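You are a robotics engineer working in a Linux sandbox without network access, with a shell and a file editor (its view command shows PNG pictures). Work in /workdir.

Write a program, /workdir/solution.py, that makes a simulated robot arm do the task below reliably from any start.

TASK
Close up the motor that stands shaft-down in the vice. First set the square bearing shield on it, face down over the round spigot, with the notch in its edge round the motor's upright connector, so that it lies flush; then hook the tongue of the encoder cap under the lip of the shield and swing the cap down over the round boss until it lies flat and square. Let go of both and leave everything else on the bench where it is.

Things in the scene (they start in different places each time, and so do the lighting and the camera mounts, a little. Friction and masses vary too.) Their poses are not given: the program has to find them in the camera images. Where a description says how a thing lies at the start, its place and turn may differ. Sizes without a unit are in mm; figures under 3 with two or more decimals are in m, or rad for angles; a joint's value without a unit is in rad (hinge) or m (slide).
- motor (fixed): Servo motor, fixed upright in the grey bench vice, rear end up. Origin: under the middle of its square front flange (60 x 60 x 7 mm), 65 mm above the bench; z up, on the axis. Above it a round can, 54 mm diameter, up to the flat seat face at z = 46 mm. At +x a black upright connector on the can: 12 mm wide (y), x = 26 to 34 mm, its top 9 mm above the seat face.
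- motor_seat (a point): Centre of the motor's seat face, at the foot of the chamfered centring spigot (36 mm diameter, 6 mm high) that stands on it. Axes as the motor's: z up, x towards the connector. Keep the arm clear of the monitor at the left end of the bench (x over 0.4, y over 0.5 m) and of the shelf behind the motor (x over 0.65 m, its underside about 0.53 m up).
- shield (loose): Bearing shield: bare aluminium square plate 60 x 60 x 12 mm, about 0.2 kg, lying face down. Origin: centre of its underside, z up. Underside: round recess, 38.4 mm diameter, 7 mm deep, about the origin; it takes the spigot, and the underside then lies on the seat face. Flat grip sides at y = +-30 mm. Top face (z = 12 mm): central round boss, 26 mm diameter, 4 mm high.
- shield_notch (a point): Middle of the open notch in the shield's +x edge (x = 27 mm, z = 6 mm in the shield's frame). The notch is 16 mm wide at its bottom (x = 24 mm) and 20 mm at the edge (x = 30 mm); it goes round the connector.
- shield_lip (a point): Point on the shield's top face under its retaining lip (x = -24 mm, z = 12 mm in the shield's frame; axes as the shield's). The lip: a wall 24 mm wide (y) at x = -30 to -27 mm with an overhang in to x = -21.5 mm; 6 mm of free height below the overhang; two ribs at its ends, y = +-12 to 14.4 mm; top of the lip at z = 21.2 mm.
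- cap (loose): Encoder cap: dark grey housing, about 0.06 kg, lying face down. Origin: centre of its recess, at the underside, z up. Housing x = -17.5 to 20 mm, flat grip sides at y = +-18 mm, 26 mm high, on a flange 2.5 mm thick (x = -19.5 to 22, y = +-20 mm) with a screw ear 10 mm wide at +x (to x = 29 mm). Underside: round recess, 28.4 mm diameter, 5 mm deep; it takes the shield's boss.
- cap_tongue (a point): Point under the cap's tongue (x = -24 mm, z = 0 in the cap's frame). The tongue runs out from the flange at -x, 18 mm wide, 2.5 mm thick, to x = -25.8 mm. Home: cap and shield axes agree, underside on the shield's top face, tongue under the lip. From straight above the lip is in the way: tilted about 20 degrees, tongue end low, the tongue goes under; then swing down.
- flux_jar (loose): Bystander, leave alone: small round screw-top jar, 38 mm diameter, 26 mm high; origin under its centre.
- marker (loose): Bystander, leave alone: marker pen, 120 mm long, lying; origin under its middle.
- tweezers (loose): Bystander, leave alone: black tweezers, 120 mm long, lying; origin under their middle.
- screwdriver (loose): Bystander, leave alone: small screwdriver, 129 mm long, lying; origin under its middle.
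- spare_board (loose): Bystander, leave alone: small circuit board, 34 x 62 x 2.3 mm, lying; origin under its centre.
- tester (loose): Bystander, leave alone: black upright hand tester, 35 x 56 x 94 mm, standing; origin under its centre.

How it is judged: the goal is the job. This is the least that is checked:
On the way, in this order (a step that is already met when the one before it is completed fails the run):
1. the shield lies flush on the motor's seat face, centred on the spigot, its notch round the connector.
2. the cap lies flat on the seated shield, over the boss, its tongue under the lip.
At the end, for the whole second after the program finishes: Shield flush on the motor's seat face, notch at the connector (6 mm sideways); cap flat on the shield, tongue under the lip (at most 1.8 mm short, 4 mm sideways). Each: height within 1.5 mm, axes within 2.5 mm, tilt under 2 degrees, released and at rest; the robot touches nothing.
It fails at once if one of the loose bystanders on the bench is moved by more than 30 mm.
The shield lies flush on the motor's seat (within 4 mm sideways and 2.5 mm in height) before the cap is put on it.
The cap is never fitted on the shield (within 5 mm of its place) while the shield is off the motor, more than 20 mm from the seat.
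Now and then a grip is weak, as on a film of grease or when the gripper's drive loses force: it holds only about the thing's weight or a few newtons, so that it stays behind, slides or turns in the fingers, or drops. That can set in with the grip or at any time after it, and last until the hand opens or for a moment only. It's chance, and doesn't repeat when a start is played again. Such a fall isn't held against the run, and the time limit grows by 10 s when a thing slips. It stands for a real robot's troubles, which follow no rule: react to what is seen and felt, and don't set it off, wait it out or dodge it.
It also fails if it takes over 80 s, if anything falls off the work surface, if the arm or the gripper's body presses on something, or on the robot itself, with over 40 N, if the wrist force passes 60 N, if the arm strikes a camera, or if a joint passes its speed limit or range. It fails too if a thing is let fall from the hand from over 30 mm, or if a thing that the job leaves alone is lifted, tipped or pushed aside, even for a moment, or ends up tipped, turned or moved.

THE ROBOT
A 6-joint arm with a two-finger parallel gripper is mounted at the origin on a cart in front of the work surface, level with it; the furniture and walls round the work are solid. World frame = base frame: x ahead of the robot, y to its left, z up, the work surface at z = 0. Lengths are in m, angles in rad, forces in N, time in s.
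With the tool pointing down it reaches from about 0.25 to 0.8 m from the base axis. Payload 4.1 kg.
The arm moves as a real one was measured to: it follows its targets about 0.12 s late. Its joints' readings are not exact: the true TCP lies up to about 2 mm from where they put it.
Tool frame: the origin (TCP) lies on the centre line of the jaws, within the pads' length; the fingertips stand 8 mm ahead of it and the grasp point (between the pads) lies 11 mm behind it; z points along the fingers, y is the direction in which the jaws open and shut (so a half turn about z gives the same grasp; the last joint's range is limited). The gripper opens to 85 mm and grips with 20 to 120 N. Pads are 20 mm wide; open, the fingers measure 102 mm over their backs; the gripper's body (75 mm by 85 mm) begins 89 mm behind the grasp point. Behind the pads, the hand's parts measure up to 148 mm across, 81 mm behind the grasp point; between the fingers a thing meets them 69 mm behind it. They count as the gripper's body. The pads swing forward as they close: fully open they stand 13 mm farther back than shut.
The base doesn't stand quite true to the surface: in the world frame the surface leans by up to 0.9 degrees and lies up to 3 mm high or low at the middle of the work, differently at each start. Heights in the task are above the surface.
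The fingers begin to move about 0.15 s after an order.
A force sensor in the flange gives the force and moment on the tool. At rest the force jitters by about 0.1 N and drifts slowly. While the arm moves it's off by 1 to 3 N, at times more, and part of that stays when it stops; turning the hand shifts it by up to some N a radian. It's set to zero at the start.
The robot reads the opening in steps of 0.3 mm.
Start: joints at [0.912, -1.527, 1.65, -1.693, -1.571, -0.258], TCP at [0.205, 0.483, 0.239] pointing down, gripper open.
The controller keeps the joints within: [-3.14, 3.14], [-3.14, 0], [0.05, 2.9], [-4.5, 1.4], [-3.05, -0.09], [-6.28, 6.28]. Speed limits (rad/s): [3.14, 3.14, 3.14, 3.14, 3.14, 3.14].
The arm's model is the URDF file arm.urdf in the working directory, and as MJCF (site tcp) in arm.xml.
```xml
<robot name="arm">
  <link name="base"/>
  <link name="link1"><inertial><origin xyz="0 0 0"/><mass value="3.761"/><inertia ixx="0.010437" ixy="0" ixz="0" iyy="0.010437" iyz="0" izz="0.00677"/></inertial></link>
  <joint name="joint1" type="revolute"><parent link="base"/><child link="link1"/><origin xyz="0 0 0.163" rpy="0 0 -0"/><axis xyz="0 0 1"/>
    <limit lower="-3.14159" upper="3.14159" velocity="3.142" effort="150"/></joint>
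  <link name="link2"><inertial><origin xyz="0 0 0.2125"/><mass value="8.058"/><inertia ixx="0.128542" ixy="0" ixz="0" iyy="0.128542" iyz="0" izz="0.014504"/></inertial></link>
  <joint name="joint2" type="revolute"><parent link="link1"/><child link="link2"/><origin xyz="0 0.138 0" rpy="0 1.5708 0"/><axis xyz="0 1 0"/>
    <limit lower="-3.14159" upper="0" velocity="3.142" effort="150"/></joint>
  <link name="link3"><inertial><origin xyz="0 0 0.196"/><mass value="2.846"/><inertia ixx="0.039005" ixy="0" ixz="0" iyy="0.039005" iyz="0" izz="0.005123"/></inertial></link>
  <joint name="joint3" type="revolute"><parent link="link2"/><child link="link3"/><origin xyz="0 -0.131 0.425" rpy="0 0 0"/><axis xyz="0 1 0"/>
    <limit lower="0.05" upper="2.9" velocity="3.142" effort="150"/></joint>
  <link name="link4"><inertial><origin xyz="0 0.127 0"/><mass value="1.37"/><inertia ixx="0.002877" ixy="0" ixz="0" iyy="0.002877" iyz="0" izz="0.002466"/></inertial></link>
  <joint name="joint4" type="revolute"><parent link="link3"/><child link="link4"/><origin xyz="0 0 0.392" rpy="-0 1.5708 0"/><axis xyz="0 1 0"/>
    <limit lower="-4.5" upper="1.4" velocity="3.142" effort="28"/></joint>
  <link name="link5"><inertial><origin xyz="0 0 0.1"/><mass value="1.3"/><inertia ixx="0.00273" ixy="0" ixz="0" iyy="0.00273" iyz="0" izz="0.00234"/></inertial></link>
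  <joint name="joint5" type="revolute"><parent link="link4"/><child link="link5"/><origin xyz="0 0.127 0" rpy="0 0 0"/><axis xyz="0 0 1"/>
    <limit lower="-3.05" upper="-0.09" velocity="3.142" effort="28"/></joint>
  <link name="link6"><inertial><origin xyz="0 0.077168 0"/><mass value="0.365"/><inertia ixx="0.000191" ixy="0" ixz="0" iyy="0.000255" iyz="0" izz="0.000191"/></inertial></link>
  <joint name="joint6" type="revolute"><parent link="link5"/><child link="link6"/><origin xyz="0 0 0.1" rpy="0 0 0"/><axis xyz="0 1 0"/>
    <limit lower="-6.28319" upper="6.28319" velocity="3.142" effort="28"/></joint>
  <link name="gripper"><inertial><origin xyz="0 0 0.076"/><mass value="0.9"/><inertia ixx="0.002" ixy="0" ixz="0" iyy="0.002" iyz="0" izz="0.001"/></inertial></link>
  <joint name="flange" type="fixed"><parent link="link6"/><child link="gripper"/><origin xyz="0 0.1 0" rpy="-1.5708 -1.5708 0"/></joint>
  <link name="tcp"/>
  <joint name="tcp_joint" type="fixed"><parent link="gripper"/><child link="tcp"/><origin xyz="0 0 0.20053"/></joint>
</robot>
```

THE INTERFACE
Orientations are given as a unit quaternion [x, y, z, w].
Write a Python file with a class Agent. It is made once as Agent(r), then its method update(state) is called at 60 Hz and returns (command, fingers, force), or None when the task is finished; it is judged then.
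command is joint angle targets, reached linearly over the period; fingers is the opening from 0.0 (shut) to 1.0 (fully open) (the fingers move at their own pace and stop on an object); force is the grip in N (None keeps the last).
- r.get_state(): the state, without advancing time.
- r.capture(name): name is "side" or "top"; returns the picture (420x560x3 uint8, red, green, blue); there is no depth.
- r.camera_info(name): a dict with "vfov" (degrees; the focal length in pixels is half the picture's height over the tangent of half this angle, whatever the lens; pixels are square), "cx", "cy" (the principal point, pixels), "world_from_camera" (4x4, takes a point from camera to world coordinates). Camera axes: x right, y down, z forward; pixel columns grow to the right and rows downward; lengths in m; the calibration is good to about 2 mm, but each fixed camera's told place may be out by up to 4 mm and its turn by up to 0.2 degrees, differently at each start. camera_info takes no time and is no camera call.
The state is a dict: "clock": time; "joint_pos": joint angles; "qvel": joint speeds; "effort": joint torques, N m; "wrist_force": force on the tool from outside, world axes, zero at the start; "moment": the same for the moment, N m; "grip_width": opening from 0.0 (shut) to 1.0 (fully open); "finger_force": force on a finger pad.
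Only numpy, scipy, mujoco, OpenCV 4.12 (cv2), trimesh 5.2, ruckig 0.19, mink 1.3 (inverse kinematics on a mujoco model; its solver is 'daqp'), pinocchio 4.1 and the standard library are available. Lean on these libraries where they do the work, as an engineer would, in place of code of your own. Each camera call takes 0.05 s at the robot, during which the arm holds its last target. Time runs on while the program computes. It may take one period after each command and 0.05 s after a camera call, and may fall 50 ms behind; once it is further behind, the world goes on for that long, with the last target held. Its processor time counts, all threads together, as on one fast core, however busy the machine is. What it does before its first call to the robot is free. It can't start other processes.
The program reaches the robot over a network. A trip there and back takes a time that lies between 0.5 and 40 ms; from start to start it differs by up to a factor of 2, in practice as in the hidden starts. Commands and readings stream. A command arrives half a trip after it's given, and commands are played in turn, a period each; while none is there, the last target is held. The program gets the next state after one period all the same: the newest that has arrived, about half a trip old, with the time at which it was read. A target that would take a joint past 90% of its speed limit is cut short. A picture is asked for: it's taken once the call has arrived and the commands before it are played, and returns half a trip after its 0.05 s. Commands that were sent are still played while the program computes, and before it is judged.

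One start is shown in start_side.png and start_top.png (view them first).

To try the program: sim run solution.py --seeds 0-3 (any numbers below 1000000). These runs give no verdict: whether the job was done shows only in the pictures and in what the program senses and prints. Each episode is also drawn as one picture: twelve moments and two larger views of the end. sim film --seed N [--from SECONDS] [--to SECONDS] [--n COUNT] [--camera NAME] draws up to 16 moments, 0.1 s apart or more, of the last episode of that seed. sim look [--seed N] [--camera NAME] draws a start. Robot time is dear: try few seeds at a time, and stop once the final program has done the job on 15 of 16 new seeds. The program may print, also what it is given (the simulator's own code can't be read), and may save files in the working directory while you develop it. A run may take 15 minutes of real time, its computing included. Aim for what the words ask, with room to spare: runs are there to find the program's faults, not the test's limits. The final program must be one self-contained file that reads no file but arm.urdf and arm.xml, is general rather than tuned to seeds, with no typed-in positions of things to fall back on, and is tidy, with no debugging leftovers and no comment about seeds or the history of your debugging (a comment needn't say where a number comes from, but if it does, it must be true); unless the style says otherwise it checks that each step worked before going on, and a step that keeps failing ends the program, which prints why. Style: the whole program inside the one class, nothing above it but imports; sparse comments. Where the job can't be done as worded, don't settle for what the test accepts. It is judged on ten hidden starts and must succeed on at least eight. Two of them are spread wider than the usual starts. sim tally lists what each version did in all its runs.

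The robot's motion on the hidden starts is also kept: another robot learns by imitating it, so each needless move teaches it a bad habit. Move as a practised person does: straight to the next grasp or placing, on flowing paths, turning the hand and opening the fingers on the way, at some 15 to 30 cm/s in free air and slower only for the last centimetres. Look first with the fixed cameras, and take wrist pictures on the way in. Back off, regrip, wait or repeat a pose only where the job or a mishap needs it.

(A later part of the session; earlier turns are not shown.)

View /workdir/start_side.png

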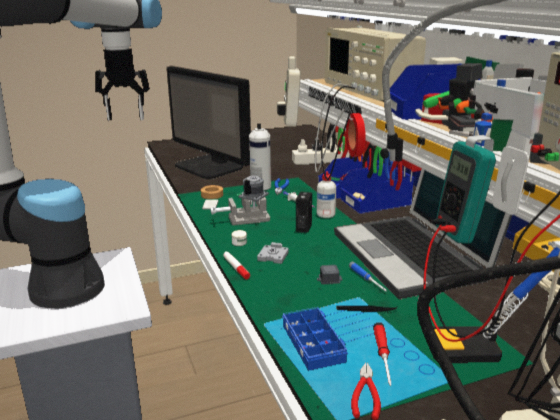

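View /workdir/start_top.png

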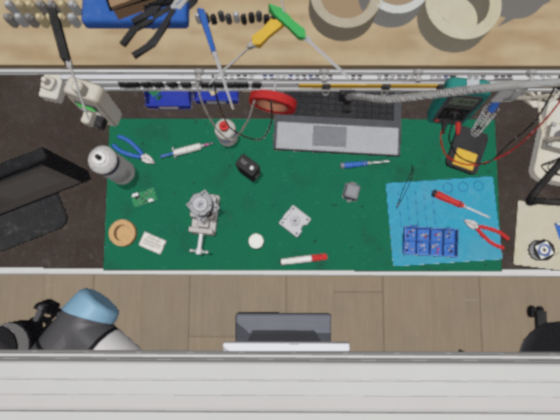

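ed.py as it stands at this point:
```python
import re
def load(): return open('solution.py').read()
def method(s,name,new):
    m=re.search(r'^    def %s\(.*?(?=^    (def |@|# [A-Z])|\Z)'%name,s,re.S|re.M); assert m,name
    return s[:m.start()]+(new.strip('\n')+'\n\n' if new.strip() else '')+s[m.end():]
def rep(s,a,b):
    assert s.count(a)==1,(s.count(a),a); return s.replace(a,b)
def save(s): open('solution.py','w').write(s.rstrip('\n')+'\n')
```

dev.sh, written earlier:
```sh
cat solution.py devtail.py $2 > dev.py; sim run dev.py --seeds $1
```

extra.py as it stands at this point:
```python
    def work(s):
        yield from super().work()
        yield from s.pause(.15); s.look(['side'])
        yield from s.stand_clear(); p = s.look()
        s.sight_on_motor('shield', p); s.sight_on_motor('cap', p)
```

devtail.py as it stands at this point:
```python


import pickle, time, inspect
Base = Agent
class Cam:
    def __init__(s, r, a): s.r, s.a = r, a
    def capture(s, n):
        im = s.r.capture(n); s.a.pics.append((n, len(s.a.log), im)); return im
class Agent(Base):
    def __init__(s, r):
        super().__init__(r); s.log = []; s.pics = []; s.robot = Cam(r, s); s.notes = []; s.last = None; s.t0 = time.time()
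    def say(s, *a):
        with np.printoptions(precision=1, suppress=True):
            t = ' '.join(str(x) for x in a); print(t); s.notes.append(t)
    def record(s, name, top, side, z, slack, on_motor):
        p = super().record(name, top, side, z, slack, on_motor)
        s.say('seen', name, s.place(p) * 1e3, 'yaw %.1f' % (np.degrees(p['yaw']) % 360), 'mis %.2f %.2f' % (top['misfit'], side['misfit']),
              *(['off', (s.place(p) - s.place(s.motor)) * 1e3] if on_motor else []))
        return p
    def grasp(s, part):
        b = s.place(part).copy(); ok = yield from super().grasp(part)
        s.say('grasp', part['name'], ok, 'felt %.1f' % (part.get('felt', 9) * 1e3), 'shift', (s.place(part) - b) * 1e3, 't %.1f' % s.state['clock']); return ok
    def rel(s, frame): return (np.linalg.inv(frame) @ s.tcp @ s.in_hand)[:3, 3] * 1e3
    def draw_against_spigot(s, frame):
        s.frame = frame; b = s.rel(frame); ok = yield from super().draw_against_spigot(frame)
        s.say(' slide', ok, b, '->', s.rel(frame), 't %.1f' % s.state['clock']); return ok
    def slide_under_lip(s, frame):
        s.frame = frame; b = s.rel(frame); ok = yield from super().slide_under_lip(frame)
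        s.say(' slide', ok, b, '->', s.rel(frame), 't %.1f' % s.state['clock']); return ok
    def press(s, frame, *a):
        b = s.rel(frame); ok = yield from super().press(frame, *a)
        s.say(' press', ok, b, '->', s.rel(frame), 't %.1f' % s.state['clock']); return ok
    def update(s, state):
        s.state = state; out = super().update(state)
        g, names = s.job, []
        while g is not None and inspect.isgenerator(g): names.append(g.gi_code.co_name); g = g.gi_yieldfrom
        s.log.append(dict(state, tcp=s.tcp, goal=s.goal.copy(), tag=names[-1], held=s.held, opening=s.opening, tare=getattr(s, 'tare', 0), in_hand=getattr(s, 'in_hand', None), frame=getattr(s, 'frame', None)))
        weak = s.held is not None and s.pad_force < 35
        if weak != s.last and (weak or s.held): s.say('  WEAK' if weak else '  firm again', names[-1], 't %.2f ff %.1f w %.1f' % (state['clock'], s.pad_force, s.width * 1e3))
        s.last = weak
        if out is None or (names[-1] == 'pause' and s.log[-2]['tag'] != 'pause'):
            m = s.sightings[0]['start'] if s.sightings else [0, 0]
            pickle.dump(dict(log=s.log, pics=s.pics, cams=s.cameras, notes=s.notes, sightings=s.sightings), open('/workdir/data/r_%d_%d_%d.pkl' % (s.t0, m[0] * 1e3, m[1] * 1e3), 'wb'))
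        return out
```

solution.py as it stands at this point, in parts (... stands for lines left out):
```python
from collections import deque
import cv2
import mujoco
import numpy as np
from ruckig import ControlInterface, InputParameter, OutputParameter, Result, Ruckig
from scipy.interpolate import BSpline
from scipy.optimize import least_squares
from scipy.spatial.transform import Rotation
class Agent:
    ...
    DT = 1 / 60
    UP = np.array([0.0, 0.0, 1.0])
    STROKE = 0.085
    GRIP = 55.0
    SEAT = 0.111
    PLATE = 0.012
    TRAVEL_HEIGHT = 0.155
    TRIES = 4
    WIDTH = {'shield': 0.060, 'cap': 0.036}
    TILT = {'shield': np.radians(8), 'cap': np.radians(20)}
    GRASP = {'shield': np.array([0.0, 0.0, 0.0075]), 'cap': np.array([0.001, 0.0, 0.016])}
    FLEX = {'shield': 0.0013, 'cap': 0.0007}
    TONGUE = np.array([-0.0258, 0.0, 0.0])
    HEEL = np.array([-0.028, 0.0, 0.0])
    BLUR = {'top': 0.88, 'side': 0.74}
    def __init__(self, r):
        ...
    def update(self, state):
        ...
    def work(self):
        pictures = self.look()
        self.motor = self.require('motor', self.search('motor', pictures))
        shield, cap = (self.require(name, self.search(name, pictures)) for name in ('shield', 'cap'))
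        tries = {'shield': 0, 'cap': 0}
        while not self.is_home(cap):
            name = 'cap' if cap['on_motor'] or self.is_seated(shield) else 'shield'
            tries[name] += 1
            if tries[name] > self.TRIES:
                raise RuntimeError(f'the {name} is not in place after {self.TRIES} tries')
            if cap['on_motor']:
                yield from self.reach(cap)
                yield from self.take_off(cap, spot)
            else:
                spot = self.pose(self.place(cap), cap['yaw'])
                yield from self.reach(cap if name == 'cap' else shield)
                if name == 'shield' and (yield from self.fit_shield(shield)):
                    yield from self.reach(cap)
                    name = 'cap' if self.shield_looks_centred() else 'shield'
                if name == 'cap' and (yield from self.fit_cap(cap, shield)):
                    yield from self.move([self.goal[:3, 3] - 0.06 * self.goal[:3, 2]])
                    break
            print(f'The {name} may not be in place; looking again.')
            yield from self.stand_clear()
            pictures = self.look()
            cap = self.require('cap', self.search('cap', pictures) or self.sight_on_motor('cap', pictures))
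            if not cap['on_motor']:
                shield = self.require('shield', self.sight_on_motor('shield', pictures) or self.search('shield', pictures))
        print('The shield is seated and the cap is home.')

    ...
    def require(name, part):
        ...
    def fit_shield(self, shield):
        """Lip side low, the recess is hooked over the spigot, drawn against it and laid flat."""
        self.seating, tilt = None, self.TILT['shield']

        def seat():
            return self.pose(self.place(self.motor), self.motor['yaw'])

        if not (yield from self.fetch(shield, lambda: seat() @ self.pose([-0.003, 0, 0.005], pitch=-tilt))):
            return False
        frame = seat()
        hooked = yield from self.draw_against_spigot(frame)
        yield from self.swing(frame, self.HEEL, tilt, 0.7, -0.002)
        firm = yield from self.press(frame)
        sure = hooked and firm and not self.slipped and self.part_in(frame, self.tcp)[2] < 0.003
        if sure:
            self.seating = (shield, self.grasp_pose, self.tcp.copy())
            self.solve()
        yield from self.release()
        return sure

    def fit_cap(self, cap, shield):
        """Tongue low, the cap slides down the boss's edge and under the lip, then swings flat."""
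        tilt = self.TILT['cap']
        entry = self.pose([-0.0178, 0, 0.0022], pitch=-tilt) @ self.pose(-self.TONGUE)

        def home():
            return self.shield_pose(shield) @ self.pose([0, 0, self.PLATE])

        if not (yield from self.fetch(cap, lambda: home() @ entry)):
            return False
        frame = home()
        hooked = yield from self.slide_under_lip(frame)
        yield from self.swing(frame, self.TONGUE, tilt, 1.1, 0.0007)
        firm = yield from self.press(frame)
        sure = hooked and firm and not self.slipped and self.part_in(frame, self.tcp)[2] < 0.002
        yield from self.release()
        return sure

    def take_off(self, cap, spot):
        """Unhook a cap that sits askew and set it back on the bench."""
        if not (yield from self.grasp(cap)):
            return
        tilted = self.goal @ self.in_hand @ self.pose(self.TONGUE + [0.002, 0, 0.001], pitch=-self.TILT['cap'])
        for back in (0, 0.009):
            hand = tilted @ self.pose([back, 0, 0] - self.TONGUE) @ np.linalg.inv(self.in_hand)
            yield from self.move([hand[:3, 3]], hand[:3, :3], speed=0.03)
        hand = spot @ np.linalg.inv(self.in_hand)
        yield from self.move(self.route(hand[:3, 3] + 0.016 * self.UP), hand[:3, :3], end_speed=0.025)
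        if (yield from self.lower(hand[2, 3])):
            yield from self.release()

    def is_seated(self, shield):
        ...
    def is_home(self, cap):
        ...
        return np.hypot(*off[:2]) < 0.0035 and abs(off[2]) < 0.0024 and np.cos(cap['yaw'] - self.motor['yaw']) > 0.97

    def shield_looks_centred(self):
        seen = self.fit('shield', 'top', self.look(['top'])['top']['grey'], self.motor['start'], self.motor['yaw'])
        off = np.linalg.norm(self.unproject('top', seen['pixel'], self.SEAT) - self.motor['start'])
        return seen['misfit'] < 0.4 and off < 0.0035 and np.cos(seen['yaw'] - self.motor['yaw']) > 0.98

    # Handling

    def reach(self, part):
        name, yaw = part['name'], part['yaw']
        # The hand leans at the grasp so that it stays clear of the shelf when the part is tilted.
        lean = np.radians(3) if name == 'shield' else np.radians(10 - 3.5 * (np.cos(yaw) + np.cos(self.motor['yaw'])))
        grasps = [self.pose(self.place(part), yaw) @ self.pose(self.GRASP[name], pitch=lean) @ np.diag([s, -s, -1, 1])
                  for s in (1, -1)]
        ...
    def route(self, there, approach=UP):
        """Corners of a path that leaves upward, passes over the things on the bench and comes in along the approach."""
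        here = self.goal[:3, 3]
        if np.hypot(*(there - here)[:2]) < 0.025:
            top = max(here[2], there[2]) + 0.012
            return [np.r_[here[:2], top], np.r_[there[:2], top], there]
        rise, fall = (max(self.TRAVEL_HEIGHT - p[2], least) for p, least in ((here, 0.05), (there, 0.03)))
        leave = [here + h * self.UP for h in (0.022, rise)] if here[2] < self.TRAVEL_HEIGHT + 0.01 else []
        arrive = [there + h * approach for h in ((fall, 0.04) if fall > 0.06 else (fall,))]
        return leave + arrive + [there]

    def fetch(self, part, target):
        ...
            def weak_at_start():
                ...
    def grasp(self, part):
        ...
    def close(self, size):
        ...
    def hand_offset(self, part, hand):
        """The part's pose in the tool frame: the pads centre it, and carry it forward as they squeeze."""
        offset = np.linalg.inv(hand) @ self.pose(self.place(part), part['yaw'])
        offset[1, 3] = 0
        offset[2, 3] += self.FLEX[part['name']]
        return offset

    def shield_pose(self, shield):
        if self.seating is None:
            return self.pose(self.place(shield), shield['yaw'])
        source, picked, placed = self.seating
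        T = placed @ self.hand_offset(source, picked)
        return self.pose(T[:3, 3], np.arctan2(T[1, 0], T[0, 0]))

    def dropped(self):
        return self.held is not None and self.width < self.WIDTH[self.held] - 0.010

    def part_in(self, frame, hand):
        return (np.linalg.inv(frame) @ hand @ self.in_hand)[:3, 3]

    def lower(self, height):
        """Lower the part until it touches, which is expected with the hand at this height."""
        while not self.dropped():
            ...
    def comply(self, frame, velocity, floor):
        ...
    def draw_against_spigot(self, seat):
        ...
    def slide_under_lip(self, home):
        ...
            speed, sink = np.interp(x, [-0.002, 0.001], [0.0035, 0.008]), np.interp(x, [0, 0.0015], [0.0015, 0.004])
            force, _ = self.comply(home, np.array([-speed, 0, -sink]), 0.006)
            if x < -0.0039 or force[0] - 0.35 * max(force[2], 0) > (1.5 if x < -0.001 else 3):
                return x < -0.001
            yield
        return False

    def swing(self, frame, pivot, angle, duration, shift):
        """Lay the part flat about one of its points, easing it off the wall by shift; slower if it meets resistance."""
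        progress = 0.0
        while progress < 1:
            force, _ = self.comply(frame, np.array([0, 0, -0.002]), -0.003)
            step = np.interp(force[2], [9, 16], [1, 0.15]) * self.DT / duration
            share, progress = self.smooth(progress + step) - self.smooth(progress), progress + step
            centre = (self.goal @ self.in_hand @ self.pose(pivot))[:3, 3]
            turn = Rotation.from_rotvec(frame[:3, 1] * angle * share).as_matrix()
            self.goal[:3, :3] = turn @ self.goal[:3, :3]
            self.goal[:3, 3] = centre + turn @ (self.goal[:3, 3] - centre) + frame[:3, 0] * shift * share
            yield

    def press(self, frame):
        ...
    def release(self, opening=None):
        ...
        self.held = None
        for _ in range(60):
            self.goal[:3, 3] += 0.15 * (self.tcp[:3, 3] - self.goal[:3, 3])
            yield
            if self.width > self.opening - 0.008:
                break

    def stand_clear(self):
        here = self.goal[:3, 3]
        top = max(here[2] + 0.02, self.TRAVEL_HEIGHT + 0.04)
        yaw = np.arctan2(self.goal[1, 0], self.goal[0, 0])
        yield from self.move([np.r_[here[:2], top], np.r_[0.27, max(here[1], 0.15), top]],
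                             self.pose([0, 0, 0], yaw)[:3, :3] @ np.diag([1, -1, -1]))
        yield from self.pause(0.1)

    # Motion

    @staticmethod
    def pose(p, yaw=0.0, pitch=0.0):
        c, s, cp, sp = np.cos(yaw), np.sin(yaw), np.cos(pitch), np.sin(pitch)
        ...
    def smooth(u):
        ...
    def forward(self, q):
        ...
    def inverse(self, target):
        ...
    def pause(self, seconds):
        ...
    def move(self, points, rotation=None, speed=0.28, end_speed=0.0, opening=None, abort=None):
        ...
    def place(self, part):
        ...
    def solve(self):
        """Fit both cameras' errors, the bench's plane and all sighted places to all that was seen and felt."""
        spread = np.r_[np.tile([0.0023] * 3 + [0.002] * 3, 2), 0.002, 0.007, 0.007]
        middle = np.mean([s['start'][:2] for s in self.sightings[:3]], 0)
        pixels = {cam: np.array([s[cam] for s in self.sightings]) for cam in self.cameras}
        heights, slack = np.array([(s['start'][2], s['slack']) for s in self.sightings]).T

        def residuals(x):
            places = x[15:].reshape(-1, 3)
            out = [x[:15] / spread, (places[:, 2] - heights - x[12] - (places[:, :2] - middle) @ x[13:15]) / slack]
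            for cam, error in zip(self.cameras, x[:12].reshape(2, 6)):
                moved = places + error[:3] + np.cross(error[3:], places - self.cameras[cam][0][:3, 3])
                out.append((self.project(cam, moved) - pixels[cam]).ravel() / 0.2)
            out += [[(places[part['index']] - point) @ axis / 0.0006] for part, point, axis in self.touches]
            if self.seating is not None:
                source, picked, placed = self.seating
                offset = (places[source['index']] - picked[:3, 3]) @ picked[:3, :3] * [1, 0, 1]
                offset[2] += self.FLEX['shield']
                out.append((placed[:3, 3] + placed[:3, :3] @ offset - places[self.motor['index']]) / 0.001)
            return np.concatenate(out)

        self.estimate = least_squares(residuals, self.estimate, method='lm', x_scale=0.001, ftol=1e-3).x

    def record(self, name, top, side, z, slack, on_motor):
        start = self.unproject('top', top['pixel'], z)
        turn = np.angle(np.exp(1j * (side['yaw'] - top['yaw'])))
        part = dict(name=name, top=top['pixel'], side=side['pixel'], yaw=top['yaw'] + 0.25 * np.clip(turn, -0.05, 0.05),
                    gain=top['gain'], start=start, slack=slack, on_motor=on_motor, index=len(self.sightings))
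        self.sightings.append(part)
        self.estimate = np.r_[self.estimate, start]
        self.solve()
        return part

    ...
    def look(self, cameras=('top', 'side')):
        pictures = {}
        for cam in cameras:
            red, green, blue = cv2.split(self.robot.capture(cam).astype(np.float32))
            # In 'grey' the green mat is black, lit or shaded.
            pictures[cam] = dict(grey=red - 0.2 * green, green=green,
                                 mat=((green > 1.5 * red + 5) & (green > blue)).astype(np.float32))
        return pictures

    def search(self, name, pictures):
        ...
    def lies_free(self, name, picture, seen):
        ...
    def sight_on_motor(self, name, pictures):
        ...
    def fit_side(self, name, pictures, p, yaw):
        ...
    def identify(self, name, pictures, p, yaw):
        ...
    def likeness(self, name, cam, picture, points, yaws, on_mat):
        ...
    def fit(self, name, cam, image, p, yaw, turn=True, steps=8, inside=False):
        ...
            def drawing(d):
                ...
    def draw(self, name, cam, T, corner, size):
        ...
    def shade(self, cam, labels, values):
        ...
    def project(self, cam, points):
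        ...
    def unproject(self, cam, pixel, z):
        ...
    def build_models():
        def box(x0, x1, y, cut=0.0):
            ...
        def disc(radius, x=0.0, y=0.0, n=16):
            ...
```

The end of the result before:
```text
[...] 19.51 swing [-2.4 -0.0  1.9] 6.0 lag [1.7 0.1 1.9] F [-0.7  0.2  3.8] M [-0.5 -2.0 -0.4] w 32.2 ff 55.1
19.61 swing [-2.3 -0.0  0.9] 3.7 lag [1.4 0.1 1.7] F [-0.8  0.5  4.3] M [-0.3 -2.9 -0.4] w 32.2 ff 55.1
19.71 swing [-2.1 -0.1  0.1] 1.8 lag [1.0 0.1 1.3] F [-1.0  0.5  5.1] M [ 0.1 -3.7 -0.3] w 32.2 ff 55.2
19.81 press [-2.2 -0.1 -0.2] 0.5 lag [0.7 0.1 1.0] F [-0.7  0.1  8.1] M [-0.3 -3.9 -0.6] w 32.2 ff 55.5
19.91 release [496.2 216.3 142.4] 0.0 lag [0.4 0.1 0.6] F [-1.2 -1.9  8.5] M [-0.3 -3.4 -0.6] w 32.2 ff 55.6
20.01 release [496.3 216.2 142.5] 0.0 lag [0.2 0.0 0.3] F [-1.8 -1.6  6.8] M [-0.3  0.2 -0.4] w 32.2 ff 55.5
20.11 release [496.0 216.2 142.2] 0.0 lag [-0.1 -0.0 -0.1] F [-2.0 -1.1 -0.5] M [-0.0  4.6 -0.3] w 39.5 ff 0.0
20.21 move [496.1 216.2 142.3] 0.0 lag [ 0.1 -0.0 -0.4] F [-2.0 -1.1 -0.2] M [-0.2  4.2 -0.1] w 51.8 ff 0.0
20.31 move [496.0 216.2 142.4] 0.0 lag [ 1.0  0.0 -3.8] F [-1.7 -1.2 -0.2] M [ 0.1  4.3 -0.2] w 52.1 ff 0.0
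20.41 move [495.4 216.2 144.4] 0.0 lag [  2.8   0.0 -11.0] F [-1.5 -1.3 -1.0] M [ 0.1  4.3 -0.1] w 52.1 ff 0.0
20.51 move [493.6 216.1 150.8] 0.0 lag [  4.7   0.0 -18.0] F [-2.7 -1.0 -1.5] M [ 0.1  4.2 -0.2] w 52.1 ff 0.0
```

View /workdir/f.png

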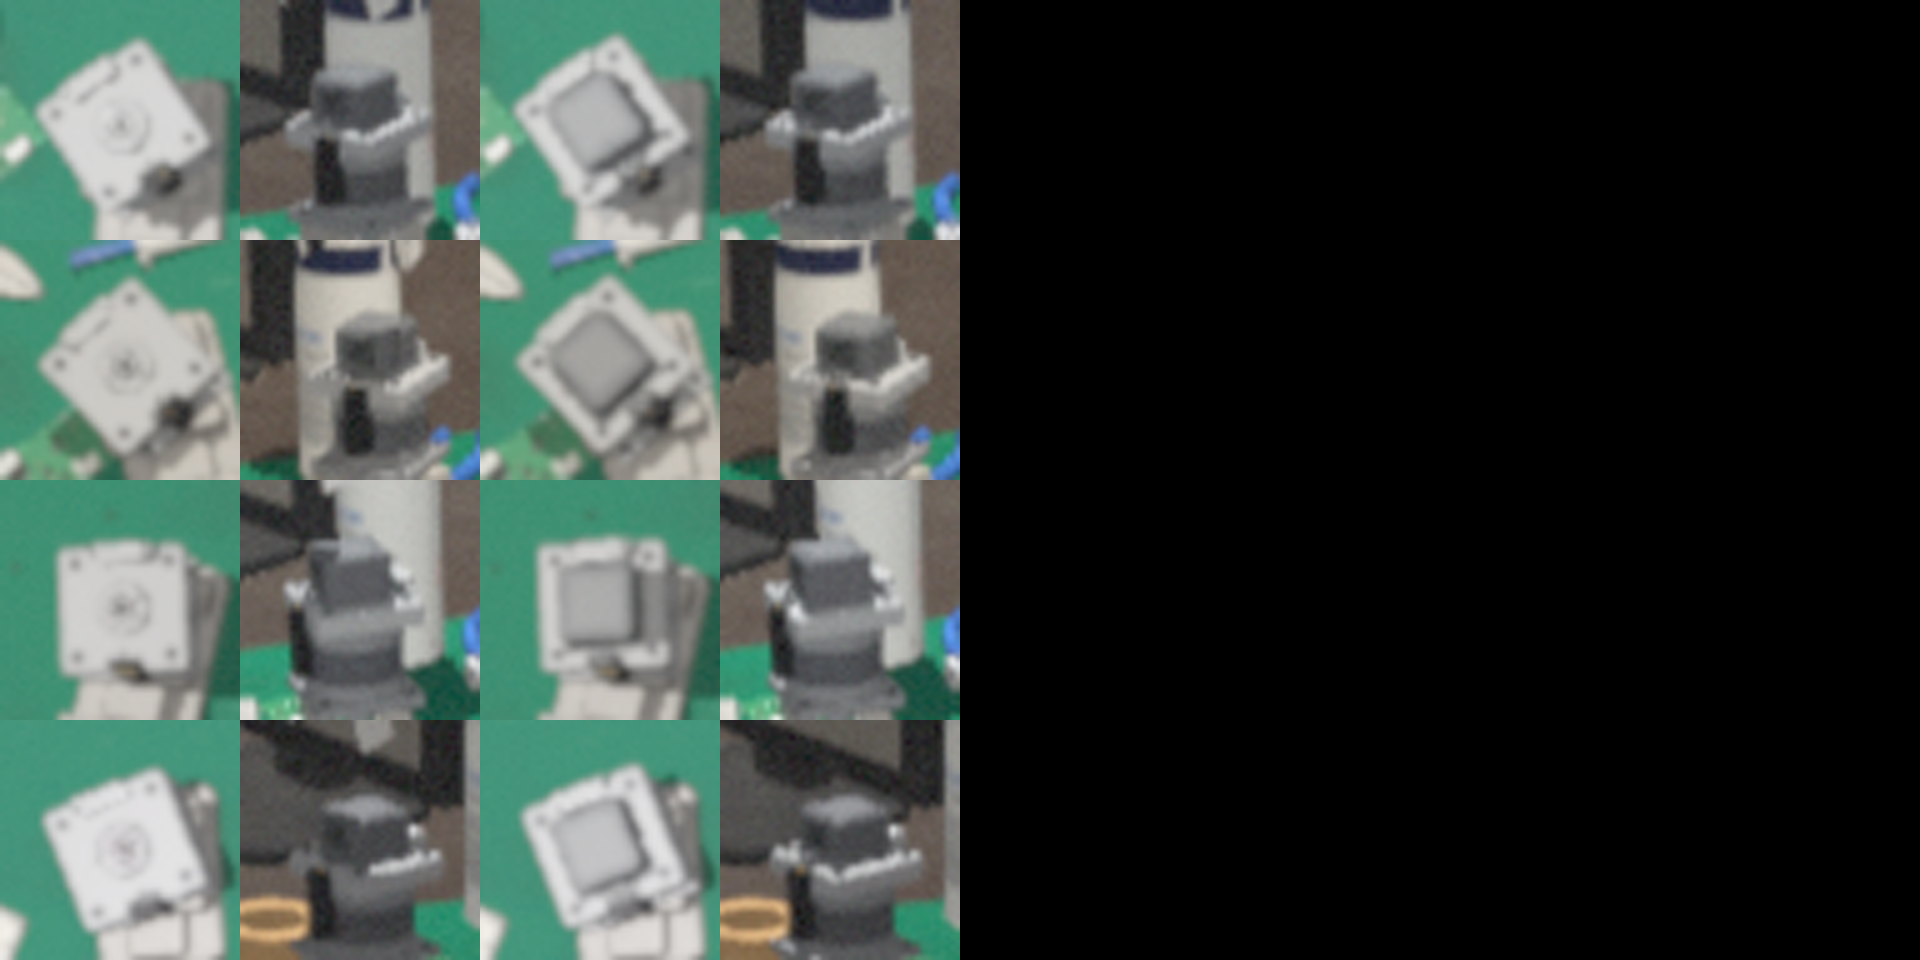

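```bash
cd /workdir; python - <<'E'
from ed import *
s=load()
a=s.index("        yield from self.swing(frame, self.HEEL");b=s.index("    def fit_cap")
s=s[:a]+'''        flat = yield from self.lay_flat(frame, self.HEEL, tilt, 0.7, -0.002)
        if hooked and flat:
            self.seating = dict(part=shield, picked=self.grasp_pose, placed=self.tcp.copy(), slipped=self.slipped)
            self.solve()
        yield from self.release()
        return hooked and flat

'''+s[b:]
a=s.index("        yield from self.swing(frame, self.TONGUE");b=s.index("    def take_off")
s=s[:a]+'''        flat = yield from self.lay_flat(frame, self.TONGUE, tilt, 1.1, 0.0009)
        yield from self.release()
        if not (hooked and flat) or self.slipped:
            return False
        yield from self.move([self.goal[:3, 3] - 0.06 * self.goal[:3, 2]])
        yield from self.pause(0.1)
        return self.cap_looks_home()

'''+s[b:]
s=rep(s,"                    yield from self.move([self.goal[:3, 3] - 0.06 * self.goal[:3, 2]])\n                    break","                    break")
s=rep(s,"    # Handling\n",'''    def cap_looks_home(self):
        p = self.unproject('side', self.motor['side'], self.SEAT) + self.PLATE * self.UP
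        seen = self.fit('cap', 'side', self.look(['side'])['side']['grey'], p, self.motor['yaw'], turn=False)
        across, down = seen['pixel'] - self.project('side', p)
        return seen['misfit'] < 0.65 and abs(across) < 1.4 and abs(down) < 1.1

    # Handling
''')
s=rep(s,"    def swing(self,",'''    def lay_flat(self, frame, pivot, angle, duration, shift):
        """Swing the part down and press it home; True if it then lies firm and low."""
        before = self.part_in(frame, self.tcp)[2]
        yield from self.swing(frame, pivot, angle, duration, shift)
        firm = yield from self.press(frame)
        height = self.part_in(frame, self.tcp)[2]
        if abs(before - height + pivot[0] * np.sin(angle) + 0.0007) > 0.0016:
            self.slipped = True  # it did not sink as far as the swing should take it: it has turned in the fingers
        return firm and height < 0.0025

    def swing(self,''')
s=method(s,'shield_pose','''
    def shield_pose(self, shield):
        """Where the seated shield lies: as the hand left it, unless it had moved in the fingers."""
        if self.seating is None:
            return self.pose(self.place(shield), shield['yaw'])
        T = self.seating['placed'] @ self.hand_offset(self.seating['part'], self.seating['picked'])
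        yaw = np.arctan2(T[1, 0], T[0, 0])
        if self.seating['slipped']:
            return self.pose(self.place(self.motor), yaw) @ self.pose([0.0006, 0, 0.0006])
        return self.pose(T[:3, 3], yaw)
''')
a=s.index("                source, picked, placed = self.seating");b=s.index("            return np.concatenate(out)")
s=s[:a]+'''                picked, placed = self.seating['picked'], self.seating['placed']
                held = (places[self.seating['part']['index']] - picked[:3, 3]) @ picked[:3, :3] * [1, 0, 1]
                seat = (places[self.motor['index']] - placed[:3, 3]) @ placed[:3, :3]
                loose = 0.005 if self.seating['slipped'] else 0.001
                out.append((held + [0, 0, self.FLEX['shield']] - seat) / [loose, 0.0006, loose])
'''+s[b:]
s=rep(s,"        heights, slack = np.array([(s['start'][2], s['slack']) for s in self.sightings]).T\n","        heights, slack, blur = np.array([(s['start'][2], s['slack'], s['blur']) for s in self.sightings]).T\n        noise = {'top': 0.2, 'side': blur[:, None]}\n")
s=rep(s,"(self.project(cam, moved) - pixels[cam]).ravel() / 0.2","((self.project(cam, moved) - pixels[cam]) / noise[cam]).ravel()")
s=rep(s,"gain=top['gain'], start=start, slack=slack,","gain=top['gain'], blur=0.2 if side['misfit'] < 0.47 else 0.5, start=start, slack=slack,\n                   ")
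s=rep(s,"(green > blue)","(green > 0.7 * blue)")
a=s.index("        rise, fall = (");b=s.index("    def fetch")
s=s[:a]+'''        fall = max(self.TRAVEL_HEIGHT - there[2], 0.03)
        return self.way_up() + [there + h * approach for h in ((fall, 0.04, 0) if fall > 0.06 else (fall, 0))]

    def way_up(self):
        here = self.goal[:3, 3]
        if here[2] > self.TRAVEL_HEIGHT + 0.01:
            return []
        return [here + h * self.UP for h in (0.022, max(self.TRAVEL_HEIGHT - here[2], 0.05))]

'''+s[b:]
s=method(s,'stand_clear','''
    def stand_clear(self):
        """Draw the arm back over the cart, out of both cameras' view of the bench."""
        there = np.array([0.27, np.clip(self.goal[1, 3], 0.12, 0.3), self.TRAVEL_HEIGHT + 0.04])
        upright = self.pose(there, np.arctan2(self.goal[1, 0], self.goal[0, 0]))[:3, :3] @ np.diag([1, -1, -1])
        yield from self.move(self.way_up() + [there], upright, opening=self.STROKE)
        yield from self.pause(0.1)
''')
save(s)
s=open('devtail.py').read()
s=s.replace("    def press(","""    def cap_looks_home(s):
        ok = super().cap_looks_home(); s.say(' final look', ok, s.lastfit); return ok
    def shield_looks_centred(s):
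        ok = super().shield_looks_centred(); s.say(' shield look', ok, s.lastfit, 'slipped' * s.slipped); return ok
    def fit(s, name, cam, image, p, *a, **k):
        r = super().fit(name, cam, image, p, *a, **k); s.lastfit = '%s %.2f' % ((r['pixel'] - s.project(cam, p)).round(2), r['misfit']); return r
    def press(""")
open('devtail.py','w').write(s)
E
sed -i 's/yield from s.pause(.15); s.look(\[.side.\])/pass/' extra.py; sh dev.sh 4-11 extra.py | grep -v "drawn\|printed:" | sed 's/(forces smoothed.*limit)//'
```

```text
seed 4: ran (26.33 s, 0.44 s of it while the program computed)
  peaks : {'wrist_N': 17.37, 'joint_speed': 0.48}
    seen motor [534.7 197.6 111.2] yaw 183.9 mis 0.34 0.45
    seen shield [526.5 -22.8   0.2] yaw 185.6 mis 0.14 0.20
    seen cap [ 543.5 -133.7    0.3] yaw 229.5 mis 0.10 0.16
    grasp shield True felt 1.5 shift [-0.2 -1.5  0.2] t 4.4
      WEAK move t 4.60 ff 7.9 w 59.2
    The grip on the shield went weak; gripping again.
    grasp shield True felt 1.5 shift [0. 0. 0.] t 6.5
     slide True [-2.9  0.   3.6] -> [1.8 0.  3.3] t 11.1
     press True [ 0.9 -0.  -0.1] -> [ 0.5 -0.  -0.2] t 12.1
     shield look True [0.   0.29] 0.17 
    grasp cap True felt 1.8 shift [ 2.2 -0.  -0.3] t 15.4
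     slide True [ 6.4  0.  10.4] -> [-3.4 -0.   8.8] t 20.7
     press True [-1.2 -0.  -0.1] -> [-1.4 -0.  -0.2] t 22.0
     final look True [ 0.21 -0.5 ] 0.42
    The shield is seated and the cap is home.
    seen cap [538.  195.7 124.1] yaw 182.3 mis 0.26 0.42 off [ 0.6  0.  13.4]
seed 5: ran (24.5 s, 0.47 s of it while the program computed)
  peaks : {'wrist_N': 19.26, 'joint_speed': 0.29}
    seen motor [567.  211.9 111.8] yaw 185.7 mis 0.30 0.33
    seen shield [491.2 -11.3  -0.9] yaw 193.8 mis 0.13 0.19
    seen cap [ 567.7 -172.    -1.8] yaw 190.6 mis 0.11 0.14
    grasp shield True felt 0.6 shift [ 0.  -0.6  0.1] t 4.3
     slide True [-2.9 -0.1  4.2] -> [ 1.5 -0.2  3.4] t 8.7
     press True [ 0.5 -0.3  0.3] -> [ 0.3 -0.3  0.4] t 9.7
     shield look True [0.42 0.27] 0.16 
    grasp cap True felt -0.5 shift [-0.1  0.3  0.1] t 13.2
     slide True [ 6.4 -0.  11.5] -> [-3.6 -0.   9.4] t 18.5
     press True [-1.5 -0.   0.4] -> [-1.5 -0.   0.2] t 20.1
     final look True [ 0.05 -0.38] 0.45
    The shield is seated and the cap is home.
    seen cap [566.9 206.6 127.1] yaw 185.0 mis 0.21 0.44 off [-0.1 -1.6 13.4]
seed 6: ran (25.81 s, 0.73 s of it while the program computed)
  peaks : {'wrist_N': 16.45, 'joint_speed': 0.3}
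    seen motor [476.8 194.  111.9] yaw 200.1 mis 0.35 0.31
    seen shield [527.  -48.2   0.8] yaw 164.4 mis 0.15 0.16
    seen cap [ 503.9 -223.9    1.3] yaw 149.9 mis 0.12 0.21
    grasp shield True felt 1.3 shift [-0.5 -1.2  0.2] t 4.5
      WEAK move t 4.76 ff 25.8 w 57.9
    The grip on the shield went weak; gripping again.
    grasp shield True felt 1.3 shift [0. 0. 0.] t 6.7
     slide True [-2.9  0.1  4.6] -> [1.5 0.3 4.3] t 11.0
     press True [0.4 0.1 1.5] -> [0.2 0.1 1.4] t 11.8
     shield look True [-0.25  0.26] 0.20 
    grasp cap True felt 0.8 shift [-0.6 -0.3  0. ] t 15.4
      WEAK lower t 18.11 ff 33.7 w 34.0
      firm again lower t 18.27 ff 61.8 w 31.6
     slide True [ 6.4  0.  14.6] -> [-2.7  0.  12.8] t 20.4
     press True [-0.4  0.1  4.4] -> [-0.5  0.1  4.7] t 21.9
    The cap may not be in place; looking again.
    seen cap [476.2 194.8 126.2] yaw 198.7 mis 0.24 0.36 off [ 0.7  1.2 13.9]
    The shield is seated and the cap is home.
    seen cap [476.2 194.8 126.1] yaw 199.1 mis 0.25 0.35 off [ 0.8  1.1 13.8]
seed 7: ran (25.27 s, 0.62 s of it while the program computed)
  peaks : {'wrist_N': 18.81, 'joint_speed': 0.33}
    seen motor [519.8 294.2 111.7] yaw 215.6 mis 0.30 0.35
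    seen shield [460.6 -80.9  -1.7] yaw 184.2 mis 0.15 0.20
    seen cap [ 513.2 -175.3   -1.6] yaw 240.7 mis 0.11 0.18
    grasp shield True felt 1.8 shift [-0.3 -1.8  0.3] t 4.7
     slide True [-2.9  0.   6.6] -> [2.1 1.1 5.1] t 9.2
     press True [1.2 1.  1.9] -> [1.  1.  1.8] t 10.1
     shield look True [-0.07  0.56] 0.23 
    grasp cap True felt -0.0 shift [ 0.  0. -0.] t 14.0
     slide True [ 6.4  0.  10.6] -> [-3.5  0.1  8.7] t 19.6
     press True [-1.6  0.1  0.2] -> [-1.7  0.1  0.1] t 20.9
     final look True [-0.52 -0.39] 0.36
    The shield is seated and the cap is home.
    seen cap [518.  290.3 127.8] yaw 214.7 mis 0.19 0.38 off [-1.4  0.2 13.1]
seed 8: ran (25.39 s, 0.48 s of it while the program computed)
  peaks : {'wrist_N': 15.88, 'joint_speed': 0.31}
    seen motor [554.5 293.6 110.2] yaw 217.6 mis 0.32 0.33
    seen shield [530.8 -14.9  -0.5] yaw 168.9 mis 0.14 0.18
    seen cap [ 441.6 -192.3    0.5] yaw 176.1 mis 0.10 0.19
    grasp shield True felt -0.6 shift [ 0.2  0.5 -0.1] t 4.4
     slide True [-2.9 -0.1  3.8] -> [1.3 0.1 3.4] t 9.1
     press True [0.  0.1 0.5] -> [-0.1  0.1  0.4] t 9.9
     shield look True [0.1  0.18] 0.21 
    grasp cap True felt 0.0 shift [ 0.  0. -0.] t 13.8
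     slide True [ 6.4  0.  10.6] -> [-3.5  0.1  8.7] t 19.6
     press True [-1.8  0.2  0.4] -> [-2.   0.2  0.2] t 20.9
     final look True [ 0.63 -0.56] 0.41
    The shield is seated and the cap is home.
    seen cap [556.5 294.4 123.3] yaw 216.5 mis 0.18 0.43 off [ 1.3  0.1 13.7]
seed 9: ran (28.72 s, 0.46 s of it while the program computed)
  peaks : {'wrist_N': 16.77, 'joint_speed': 0.33}
    seen motor [487.6 260.7 110.7] yaw 237.7 mis 0.38 0.37
    seen shield [ 511.6 -149.5   -0.2] yaw 168.1 mis 0.13 0.20
    seen cap [514.2 -69.9  -0.3] yaw 173.6 mis 0.16 0.50
    grasp shield True felt 2.9 shift [-0.9 -2.6  0.5] t 4.8
     slide True [-2.9 -0.1  2.8] -> [1.5 0.3 2. ] t 10.0
     press True [ 0.2  0.3 -0.8] -> [ 0.   0.3 -0.7] t 11.0
     shield look True [0.1 0.2] 0.20 
    grasp cap True felt -0.5 shift [ 0.1  0.3 -0. ] t 14.3
      WEAK move t 14.52 ff 16.5 w 34.9
    The grip on the cap went weak; gripping again.
    grasp cap True felt -0.5 shift [0. 0. 0.] t 16.3
      WEAK move t 16.47 ff 16.4 w 34.9
    The grip on the cap went weak; gripping again.
    grasp cap True felt -0.5 shift [0. 0. 0.] t 18.1
     slide True [ 6.4  0.  10.3] -> [-3.5  0.1  7.8] t 23.3
     press True [-2.1  0.3 -0.1] -> [-2.1  0.3 -0.2] t 24.5
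     final look True [ 0.08 -0.02] 0.42
    The shield is seated and the cap is home.
    seen cap [488.6 258.  122.2] yaw 236.2 mis 0.22 0.43 off [ 0.7  0.2 12.1]
seed 10: ran (24.24 s, 0.65 s of it while the program computed)
  peaks : {'wrist_N': 16.58, 'joint_speed': 0.42}
    seen motor [551.8 174.5 111.8] yaw 213.5 mis 0.33 0.38
    seen shield [ 559.9 -139.5   -0.3] yaw 203.6 mis 0.11 0.20
    seen cap [490.  -27.2   0.8] yaw 168.4 mis 0.10 0.21
    grasp shield True felt 4.0 shift [ 0.5 -3.9  0.5] t 5.0
     slide True [-2.9 -0.   4.3] -> [2.  0.2 3.9] t 9.8
     press True [1.  0.2 0.9] -> [0.7 0.2 0.8] t 10.7
     shield look True [0.2  0.18] 0.21 
    grasp cap True felt -0.3 shift [ 0.3  0.2 -0.1] t 13.6
     slide True [ 6.4 -0.  10.5] -> [-3.5  0.1  8.6] t 18.5
     press True [-1.6  0.2  0.3] -> [-1.7  0.2  0. ] t 19.8
     final look True [ 0.45 -0.66] 0.48
    The shield is seated and the cap is home.
    seen cap [554.6 170.5 125.8] yaw 213.0 mis 0.28 0.40 off [ 1.2 -0.  13.3]
seed 11: ran (23.58 s, 0.54 s of it while the program computed)
  peaks : {'wrist_N': 19.32, 'joint_speed': 0.45}
    seen motor [460.8 152.7 111.1] yaw 179.9 mis 0.40 0.32
    seen shield [ 485.8 -164.7    1.2] yaw 219.2 mis 0.19 0.25
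    seen cap [569.4 -55.    0.9] yaw 215.0 mis 0.18 0.24
    grasp shield True felt 1.5 shift [ 0.7 -1.3  0.2] t 4.8
     slide True [-2.9 -0.1  4.4] -> [ 1.2 -0.4  3.6] t 9.3
     press True [ 0.2 -0.5  0.5] -> [-0.  -0.5  0.4] t 10.2
     shield look True [0.42 0.7 ] 0.25 
    grasp cap True felt 0.9 shift [ 0.6 -0.3 -0. ] t 13.1
     slide True [ 6.4  0.  10.9] -> [-3.5 -0.   9. ] t 18.0
     press True [-1.2 -0.   0.2] -> [-1.3 -0.  -0. ] t 19.5
     final look True [ 0.51 -0.04] 0.38
    The shield is seated and the cap is home.
    seen cap [464.8 151.7 121.6] yaw 180.7 mis 0.39 0.38 off [ 0.9 -0.3 11.7]
8 run
```

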